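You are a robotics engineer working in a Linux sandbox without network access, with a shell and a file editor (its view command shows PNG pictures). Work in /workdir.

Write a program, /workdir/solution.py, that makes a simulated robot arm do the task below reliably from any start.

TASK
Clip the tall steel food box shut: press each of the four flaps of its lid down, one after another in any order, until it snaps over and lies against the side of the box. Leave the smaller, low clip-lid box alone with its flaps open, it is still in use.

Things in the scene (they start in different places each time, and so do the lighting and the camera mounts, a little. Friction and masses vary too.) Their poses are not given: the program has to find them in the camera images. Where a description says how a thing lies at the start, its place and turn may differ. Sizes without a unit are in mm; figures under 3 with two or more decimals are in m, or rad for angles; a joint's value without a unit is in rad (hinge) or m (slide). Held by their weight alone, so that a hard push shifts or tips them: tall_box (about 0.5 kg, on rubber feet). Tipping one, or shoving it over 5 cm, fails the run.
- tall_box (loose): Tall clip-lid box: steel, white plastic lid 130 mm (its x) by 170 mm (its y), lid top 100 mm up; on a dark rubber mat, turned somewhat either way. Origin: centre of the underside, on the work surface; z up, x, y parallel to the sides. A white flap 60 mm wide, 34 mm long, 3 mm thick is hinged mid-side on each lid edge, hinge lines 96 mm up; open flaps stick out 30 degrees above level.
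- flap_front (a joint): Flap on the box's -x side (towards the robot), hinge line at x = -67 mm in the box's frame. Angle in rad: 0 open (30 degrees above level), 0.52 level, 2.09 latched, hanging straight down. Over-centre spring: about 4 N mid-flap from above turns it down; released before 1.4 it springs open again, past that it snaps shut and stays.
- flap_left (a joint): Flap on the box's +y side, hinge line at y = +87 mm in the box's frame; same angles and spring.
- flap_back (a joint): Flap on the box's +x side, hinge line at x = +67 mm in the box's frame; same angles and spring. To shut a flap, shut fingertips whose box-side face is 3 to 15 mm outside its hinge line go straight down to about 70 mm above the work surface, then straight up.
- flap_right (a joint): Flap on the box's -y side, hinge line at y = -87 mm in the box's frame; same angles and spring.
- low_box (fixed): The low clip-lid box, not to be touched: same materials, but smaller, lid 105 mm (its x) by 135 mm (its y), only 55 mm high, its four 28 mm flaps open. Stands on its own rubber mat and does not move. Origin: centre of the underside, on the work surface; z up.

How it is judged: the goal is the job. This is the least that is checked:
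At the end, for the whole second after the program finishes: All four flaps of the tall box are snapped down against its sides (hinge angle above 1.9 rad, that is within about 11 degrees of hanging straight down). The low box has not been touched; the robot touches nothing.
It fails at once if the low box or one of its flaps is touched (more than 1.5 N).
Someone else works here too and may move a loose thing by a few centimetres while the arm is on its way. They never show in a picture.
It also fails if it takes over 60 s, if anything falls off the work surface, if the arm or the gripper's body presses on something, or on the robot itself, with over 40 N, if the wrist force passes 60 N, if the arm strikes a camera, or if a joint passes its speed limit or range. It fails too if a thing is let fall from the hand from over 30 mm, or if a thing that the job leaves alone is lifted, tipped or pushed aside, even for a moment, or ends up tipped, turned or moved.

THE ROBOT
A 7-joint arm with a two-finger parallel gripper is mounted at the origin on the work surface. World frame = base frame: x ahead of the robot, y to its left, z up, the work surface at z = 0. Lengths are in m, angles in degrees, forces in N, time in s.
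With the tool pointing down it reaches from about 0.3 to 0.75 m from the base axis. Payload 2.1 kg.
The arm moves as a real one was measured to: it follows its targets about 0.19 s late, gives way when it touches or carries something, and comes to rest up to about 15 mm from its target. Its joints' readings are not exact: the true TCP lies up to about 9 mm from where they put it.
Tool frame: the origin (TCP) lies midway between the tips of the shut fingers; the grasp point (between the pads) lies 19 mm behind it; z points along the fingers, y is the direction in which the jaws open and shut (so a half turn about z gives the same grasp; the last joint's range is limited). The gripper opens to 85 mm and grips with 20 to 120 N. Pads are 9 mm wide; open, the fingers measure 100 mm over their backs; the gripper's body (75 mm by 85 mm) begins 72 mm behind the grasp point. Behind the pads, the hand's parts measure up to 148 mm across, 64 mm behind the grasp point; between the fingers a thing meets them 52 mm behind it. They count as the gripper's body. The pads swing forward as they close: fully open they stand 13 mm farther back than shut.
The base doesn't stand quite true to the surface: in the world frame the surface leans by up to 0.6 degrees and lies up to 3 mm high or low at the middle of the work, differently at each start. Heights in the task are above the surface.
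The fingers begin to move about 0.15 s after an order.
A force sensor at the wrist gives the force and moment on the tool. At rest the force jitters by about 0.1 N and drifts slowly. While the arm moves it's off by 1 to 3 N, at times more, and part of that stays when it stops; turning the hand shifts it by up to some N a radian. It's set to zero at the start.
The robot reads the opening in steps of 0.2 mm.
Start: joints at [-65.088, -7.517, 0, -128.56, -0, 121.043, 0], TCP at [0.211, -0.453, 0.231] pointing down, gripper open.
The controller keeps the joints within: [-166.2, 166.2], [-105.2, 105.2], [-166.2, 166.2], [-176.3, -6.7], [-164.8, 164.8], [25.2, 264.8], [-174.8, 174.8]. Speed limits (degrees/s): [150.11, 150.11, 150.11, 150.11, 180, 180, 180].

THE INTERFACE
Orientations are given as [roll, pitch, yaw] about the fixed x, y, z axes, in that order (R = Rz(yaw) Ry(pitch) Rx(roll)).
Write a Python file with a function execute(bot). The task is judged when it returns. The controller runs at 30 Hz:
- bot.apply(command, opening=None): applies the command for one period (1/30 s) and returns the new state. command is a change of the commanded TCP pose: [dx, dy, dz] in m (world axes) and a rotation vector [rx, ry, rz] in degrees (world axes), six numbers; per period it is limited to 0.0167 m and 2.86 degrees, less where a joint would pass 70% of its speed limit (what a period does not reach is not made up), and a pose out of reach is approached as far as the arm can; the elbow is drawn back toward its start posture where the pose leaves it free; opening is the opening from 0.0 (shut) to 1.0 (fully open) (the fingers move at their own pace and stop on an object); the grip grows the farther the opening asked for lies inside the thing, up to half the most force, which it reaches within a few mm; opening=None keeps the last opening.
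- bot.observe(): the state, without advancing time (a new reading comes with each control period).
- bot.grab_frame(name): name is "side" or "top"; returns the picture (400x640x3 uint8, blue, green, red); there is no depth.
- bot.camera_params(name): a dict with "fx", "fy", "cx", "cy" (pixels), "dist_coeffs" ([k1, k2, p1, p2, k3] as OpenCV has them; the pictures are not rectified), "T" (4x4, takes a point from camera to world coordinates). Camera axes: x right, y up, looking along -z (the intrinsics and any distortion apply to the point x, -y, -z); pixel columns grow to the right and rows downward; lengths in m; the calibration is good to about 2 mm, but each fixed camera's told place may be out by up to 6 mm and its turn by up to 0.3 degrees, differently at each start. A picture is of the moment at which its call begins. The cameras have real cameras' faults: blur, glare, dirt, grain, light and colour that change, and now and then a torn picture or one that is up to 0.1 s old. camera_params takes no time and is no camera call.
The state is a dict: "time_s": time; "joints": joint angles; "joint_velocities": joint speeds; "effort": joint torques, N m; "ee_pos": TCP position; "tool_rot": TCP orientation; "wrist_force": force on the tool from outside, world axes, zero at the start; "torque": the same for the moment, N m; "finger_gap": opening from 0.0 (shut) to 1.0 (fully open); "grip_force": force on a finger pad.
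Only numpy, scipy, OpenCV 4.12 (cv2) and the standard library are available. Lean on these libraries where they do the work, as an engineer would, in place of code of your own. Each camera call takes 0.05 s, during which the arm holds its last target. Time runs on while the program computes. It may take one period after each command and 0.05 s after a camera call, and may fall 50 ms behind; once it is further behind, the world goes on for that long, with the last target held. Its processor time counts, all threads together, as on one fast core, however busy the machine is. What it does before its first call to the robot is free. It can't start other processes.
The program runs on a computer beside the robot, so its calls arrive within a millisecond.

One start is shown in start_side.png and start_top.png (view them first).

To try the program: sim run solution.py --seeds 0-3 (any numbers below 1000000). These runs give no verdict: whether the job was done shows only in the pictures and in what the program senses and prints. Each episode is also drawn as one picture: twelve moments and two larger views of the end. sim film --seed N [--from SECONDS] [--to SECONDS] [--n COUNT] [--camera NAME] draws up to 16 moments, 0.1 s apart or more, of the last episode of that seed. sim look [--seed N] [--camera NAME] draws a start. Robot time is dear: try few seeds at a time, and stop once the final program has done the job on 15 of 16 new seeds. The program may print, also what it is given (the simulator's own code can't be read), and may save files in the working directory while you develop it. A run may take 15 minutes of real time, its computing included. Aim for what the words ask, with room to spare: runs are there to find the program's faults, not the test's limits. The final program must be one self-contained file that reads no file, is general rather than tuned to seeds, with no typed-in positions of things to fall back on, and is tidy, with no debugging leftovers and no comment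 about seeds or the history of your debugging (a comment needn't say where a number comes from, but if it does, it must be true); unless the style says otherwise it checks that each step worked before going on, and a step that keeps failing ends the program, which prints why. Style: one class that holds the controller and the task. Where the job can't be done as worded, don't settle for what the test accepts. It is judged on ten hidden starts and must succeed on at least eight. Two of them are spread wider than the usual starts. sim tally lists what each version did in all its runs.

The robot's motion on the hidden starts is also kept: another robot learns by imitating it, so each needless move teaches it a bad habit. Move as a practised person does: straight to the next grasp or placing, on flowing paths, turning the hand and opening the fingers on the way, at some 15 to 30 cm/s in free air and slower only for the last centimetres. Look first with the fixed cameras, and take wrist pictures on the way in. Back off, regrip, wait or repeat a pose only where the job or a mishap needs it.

View /workdir/start_side.png

View /workdir/start_top.png

```bash
cd /workdir; ls -la; sim --help; sim run --help; sim look --help; nproc; python3 -c "import cv2,scipy;print(cv2.__version__,scipy.__version__)"
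```

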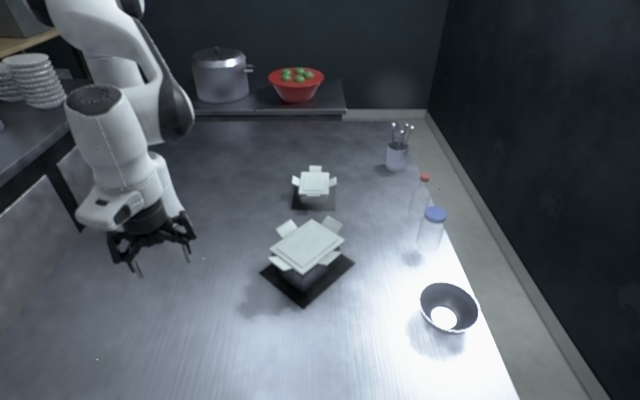

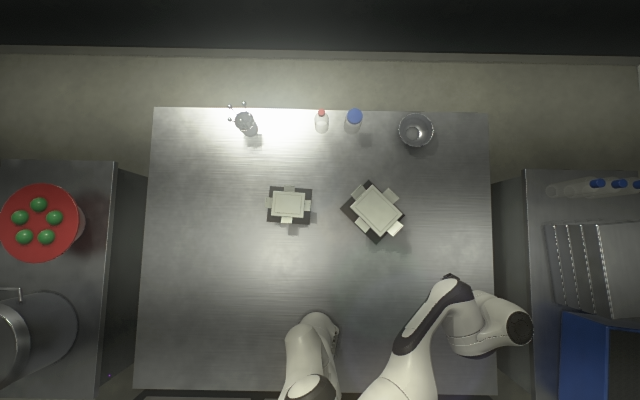

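```text
total 508
drwxr-xr-x  3 agent agent   4096 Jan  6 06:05 .
drwxr-xr-x 23 root  root    4096 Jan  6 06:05 ..
drwxr-xr-x  2 agent agent   4096 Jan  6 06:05 pics
-rw-r--r--  1 agent agent 258203 Jan  1  1970 start_side.png
-rw-r--r--  1 agent agent 244200 Jan  1  1970 start_top.png
usage: sim [-h] {run,look,film,tally} ...

positional arguments:
  {run,look,film,tally}

options:
  -h, --help            show this help message and exit
usage: sim run [-h] [--seeds SEEDS] [--film] program

positional arguments:
  program

options:
  -h, --help     show this help message and exit
  --seeds SEEDS
  --film
usage: sim look [-h] [--seed SEED] [--camera CAMERA]

options:
  -h, --help       show this help message and exit
  --seed SEED
  --camera CAMERA
4
4.12.0 1.16.1
```

```bash
cd /workdir; mkdir -p data; cat > grab.py <<'E'
import numpy as np, cv2, pickle, os, time
def execute(bot):
    s=bot.observe()
    d={'state':s}
    for n in ('top','side'):
        d[n]=[bot.grab_frame(n) for _ in range(3)]
        d[n+'_p']=bot.camera_params(n)
    k=int(abs(d['top_p']['T'][0][3])*1e7)
    pickle.dump(d,open(f'/workdir/data/g_{k}.pkl','wb'))
    print(k,s,d['top_p'],d['side_p'])
E
time sim run grab.py --seeds 0-1; sim look --seed 2; sim film --help; ls pics data; sim tally
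```

```text
seed 0: ran (1.6 s)
  peaks (forces smoothed over 0.04 s; joint_speed as a share of its limit): {'wrist_N': 0.05, 'joint_speed': 0.0}
  printed:
    4136969 {'time_s': 0.0, 'joints': array([-6.50883480e+01, -7.56169307e+00,  1.05515161e-02, -1.28509337e+02,
           -1.63753103e-05,  1.21055368e+02,  6.62785132e-04]), 'joint_velocities': array([-0.17478909, -0.0907356 , -0.1645529 , -0.01004318,  0.08698555,
            0.25412945,  0.00875856]), 'effort': array([-1.10579557e-01, -2.59491315e+01, -1.87642948e-01,  2.29441813e+01,
            6.86384470e-01,  2.31890877e+00,  4.94242035e-03]), 'ee_pos': array([ 0.21090923, -0.45391221,  0.23212978]), 'tool_rot': array([ 1.79998599e+02, -1.07724596e-01, -6.50785400e+01]), 'wrist_force': array([0., 0., 0.]), 'torque': array([-0.00220638, -0.00142717, -0.00331875]), 'grip_force': 0.0, 'finger_gap': 1.0005152224824356} {'fx': 290.20000000000005, 'fy': 290.20000000000005, 'cx': 323.4, 'cy': 203.0, 'dist_coeffs': array([0., 0., 0., 0., 0.]), 'T': array([[-0.0073441 ,  0.99504039, -0.09920021,  0.41369698],
           [-0.99996685, -0.00765668, -0.00277066, -0.02664686],
           [-0.00351646,  0.09917657,  0.99506364,  1.22185793],
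           [ 0.        ,  0.        ,  0.        ,  1.        ]])} {'fx': 354.90000000000003, 'fy': 354.90000000000003, 'cx': 319.5, 'cy': 199.5, 'dist_coeffs': array([-0.05,  0.06,  0.  ,  0.  ,  0.  ]), 'T': array([[ 0.99972158,  0.00870081, -0.0219329 ,  0.50315988],
           [-0.02265685,  0.61356782, -0.78931692, -0.91977009],
           [ 0.00658962,  0.78959409,  0.61359413,  0.78441533],
           [ 0.        ,  0.        ,  0.        ,  1.        ]])}
seed 1: ran (1.6 s)
  peaks (forces smoothed over 0.04 s; joint_speed as a share of its limit): {'wrist_N': 0.05, 'joint_speed': 0.0}
  printed:
    4062576 {'time_s': 0.0, 'joints': array([-6.50879380e+01, -7.56144711e+00,  4.39200310e-03, -1.28509790e+02,
            1.19943148e-04,  1.21056444e+02, -1.78844062e-04]), 'joint_velocities': array([-0.15453071,  0.0037749 ,  0.20694852,  0.15859392,  0.1109727 ,
            0.1365611 ,  0.07728079]), 'effort': array([ 1.68098976e-01, -2.59684152e+01,  1.41597334e-01,  2.29706351e+01,
            7.23734441e-01,  2.32777568e+00,  2.74601578e-03]), 'ee_pos': array([ 0.21086661, -0.453934  ,  0.23212565]), 'tool_rot': array([ 1.79999525e+02, -1.08100367e-01, -6.50834661e+01]), 'wrist_force': array([0., 0., 0.]), 'torque': array([ 0.00327497, -0.00749299,  0.00221688]), 'grip_force': 0.0, 'finger_gap': 1.0005152224824356} {'fx': 290.20000000000005, 'fy': 290.20000000000005, 'cx': 323.4, 'cy': 203.0, 'dist_coeffs': array([0., 0., 0., 0., 0.]), 'T': array([[-2.01045909e-02,  9.94724509e-01, -1.00593026e-01,
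             4.06257689e-01],
           [-9.99795482e-01, -2.02230084e-02, -1.57495406e-04,
            -8.59308983e-03],
           [-2.19095814e-03,  1.00569286e-01,  9.94927645e-01,
             1.24113682e+00],
           [ 0.00000000e+00,  0.00000000e+00,  0.00000000e+00,
             1.00000000e+00]])} {'fx': 354.90000000000003, 'fy': 354.90000000000003, 'cx': 319.5, 'cy': 199.5, 'dist_coeffs': array([-0.05,  0.06,  0.  ,  0.  ,  0.  ]), 'T': array([[ 0.99853708,  0.05178821, -0.01554626,  0.50922974],
           [-0.0446359 ,  0.62721544, -0.77756571, -0.9006217 ],
           [-0.03051788,  0.77712211,  0.62860949,  0.80166371],
           [ 0.        ,  0.        ,  0.        ,  1.        ]])}
2 run
picture: /workdir/pics/look_1.png
usage: sim film [-h] [--seed SEED] [--from START] [--to STOP] [--n N]
                [--camera CAMERA]

options:
  -h, --help       show this help message and exit
  --seed SEED
  --from START
  --to STOP
  --n N
  --camera CAMERA
data:
g_4062576.pkl
g_4136969.pkl

pics:
look_1.png
version 1, grab.py: 2 runs, on seeds 0-1; peak wrist force 0 N, highest fall 0 mm, largest shift of a thing to be left alone 0 mm
The program as it stands hasn't run.

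real	0m19.719s
user	0m0.084s
sys	0m0.021s
```

View /workdir/pics/look_1.png

```bash
cd /workdir; for s in 3 4 5 6 7 8; do sim look --seed $s; done; python3 -c "
import cv2;print(cv2.imread('pics/look_1.png').shape)"
```

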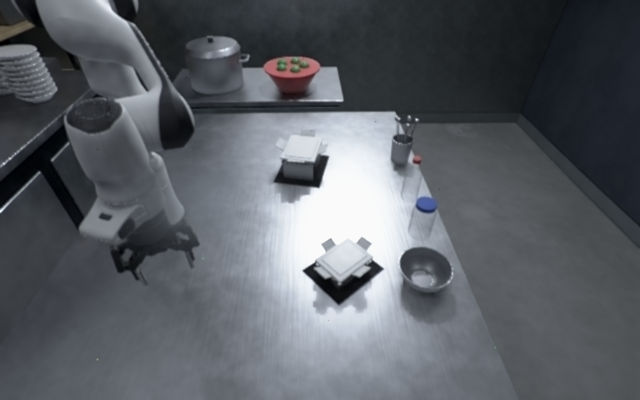

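```text
picture: /workdir/pics/look_2.png
picture: /workdir/pics/look_3.png
picture: /workdir/pics/look_4.png
picture: /workdir/pics/look_5.png
picture: /workdir/pics/look_6.png
picture: /workdir/pics/look_7.png
(400, 640, 3)
```

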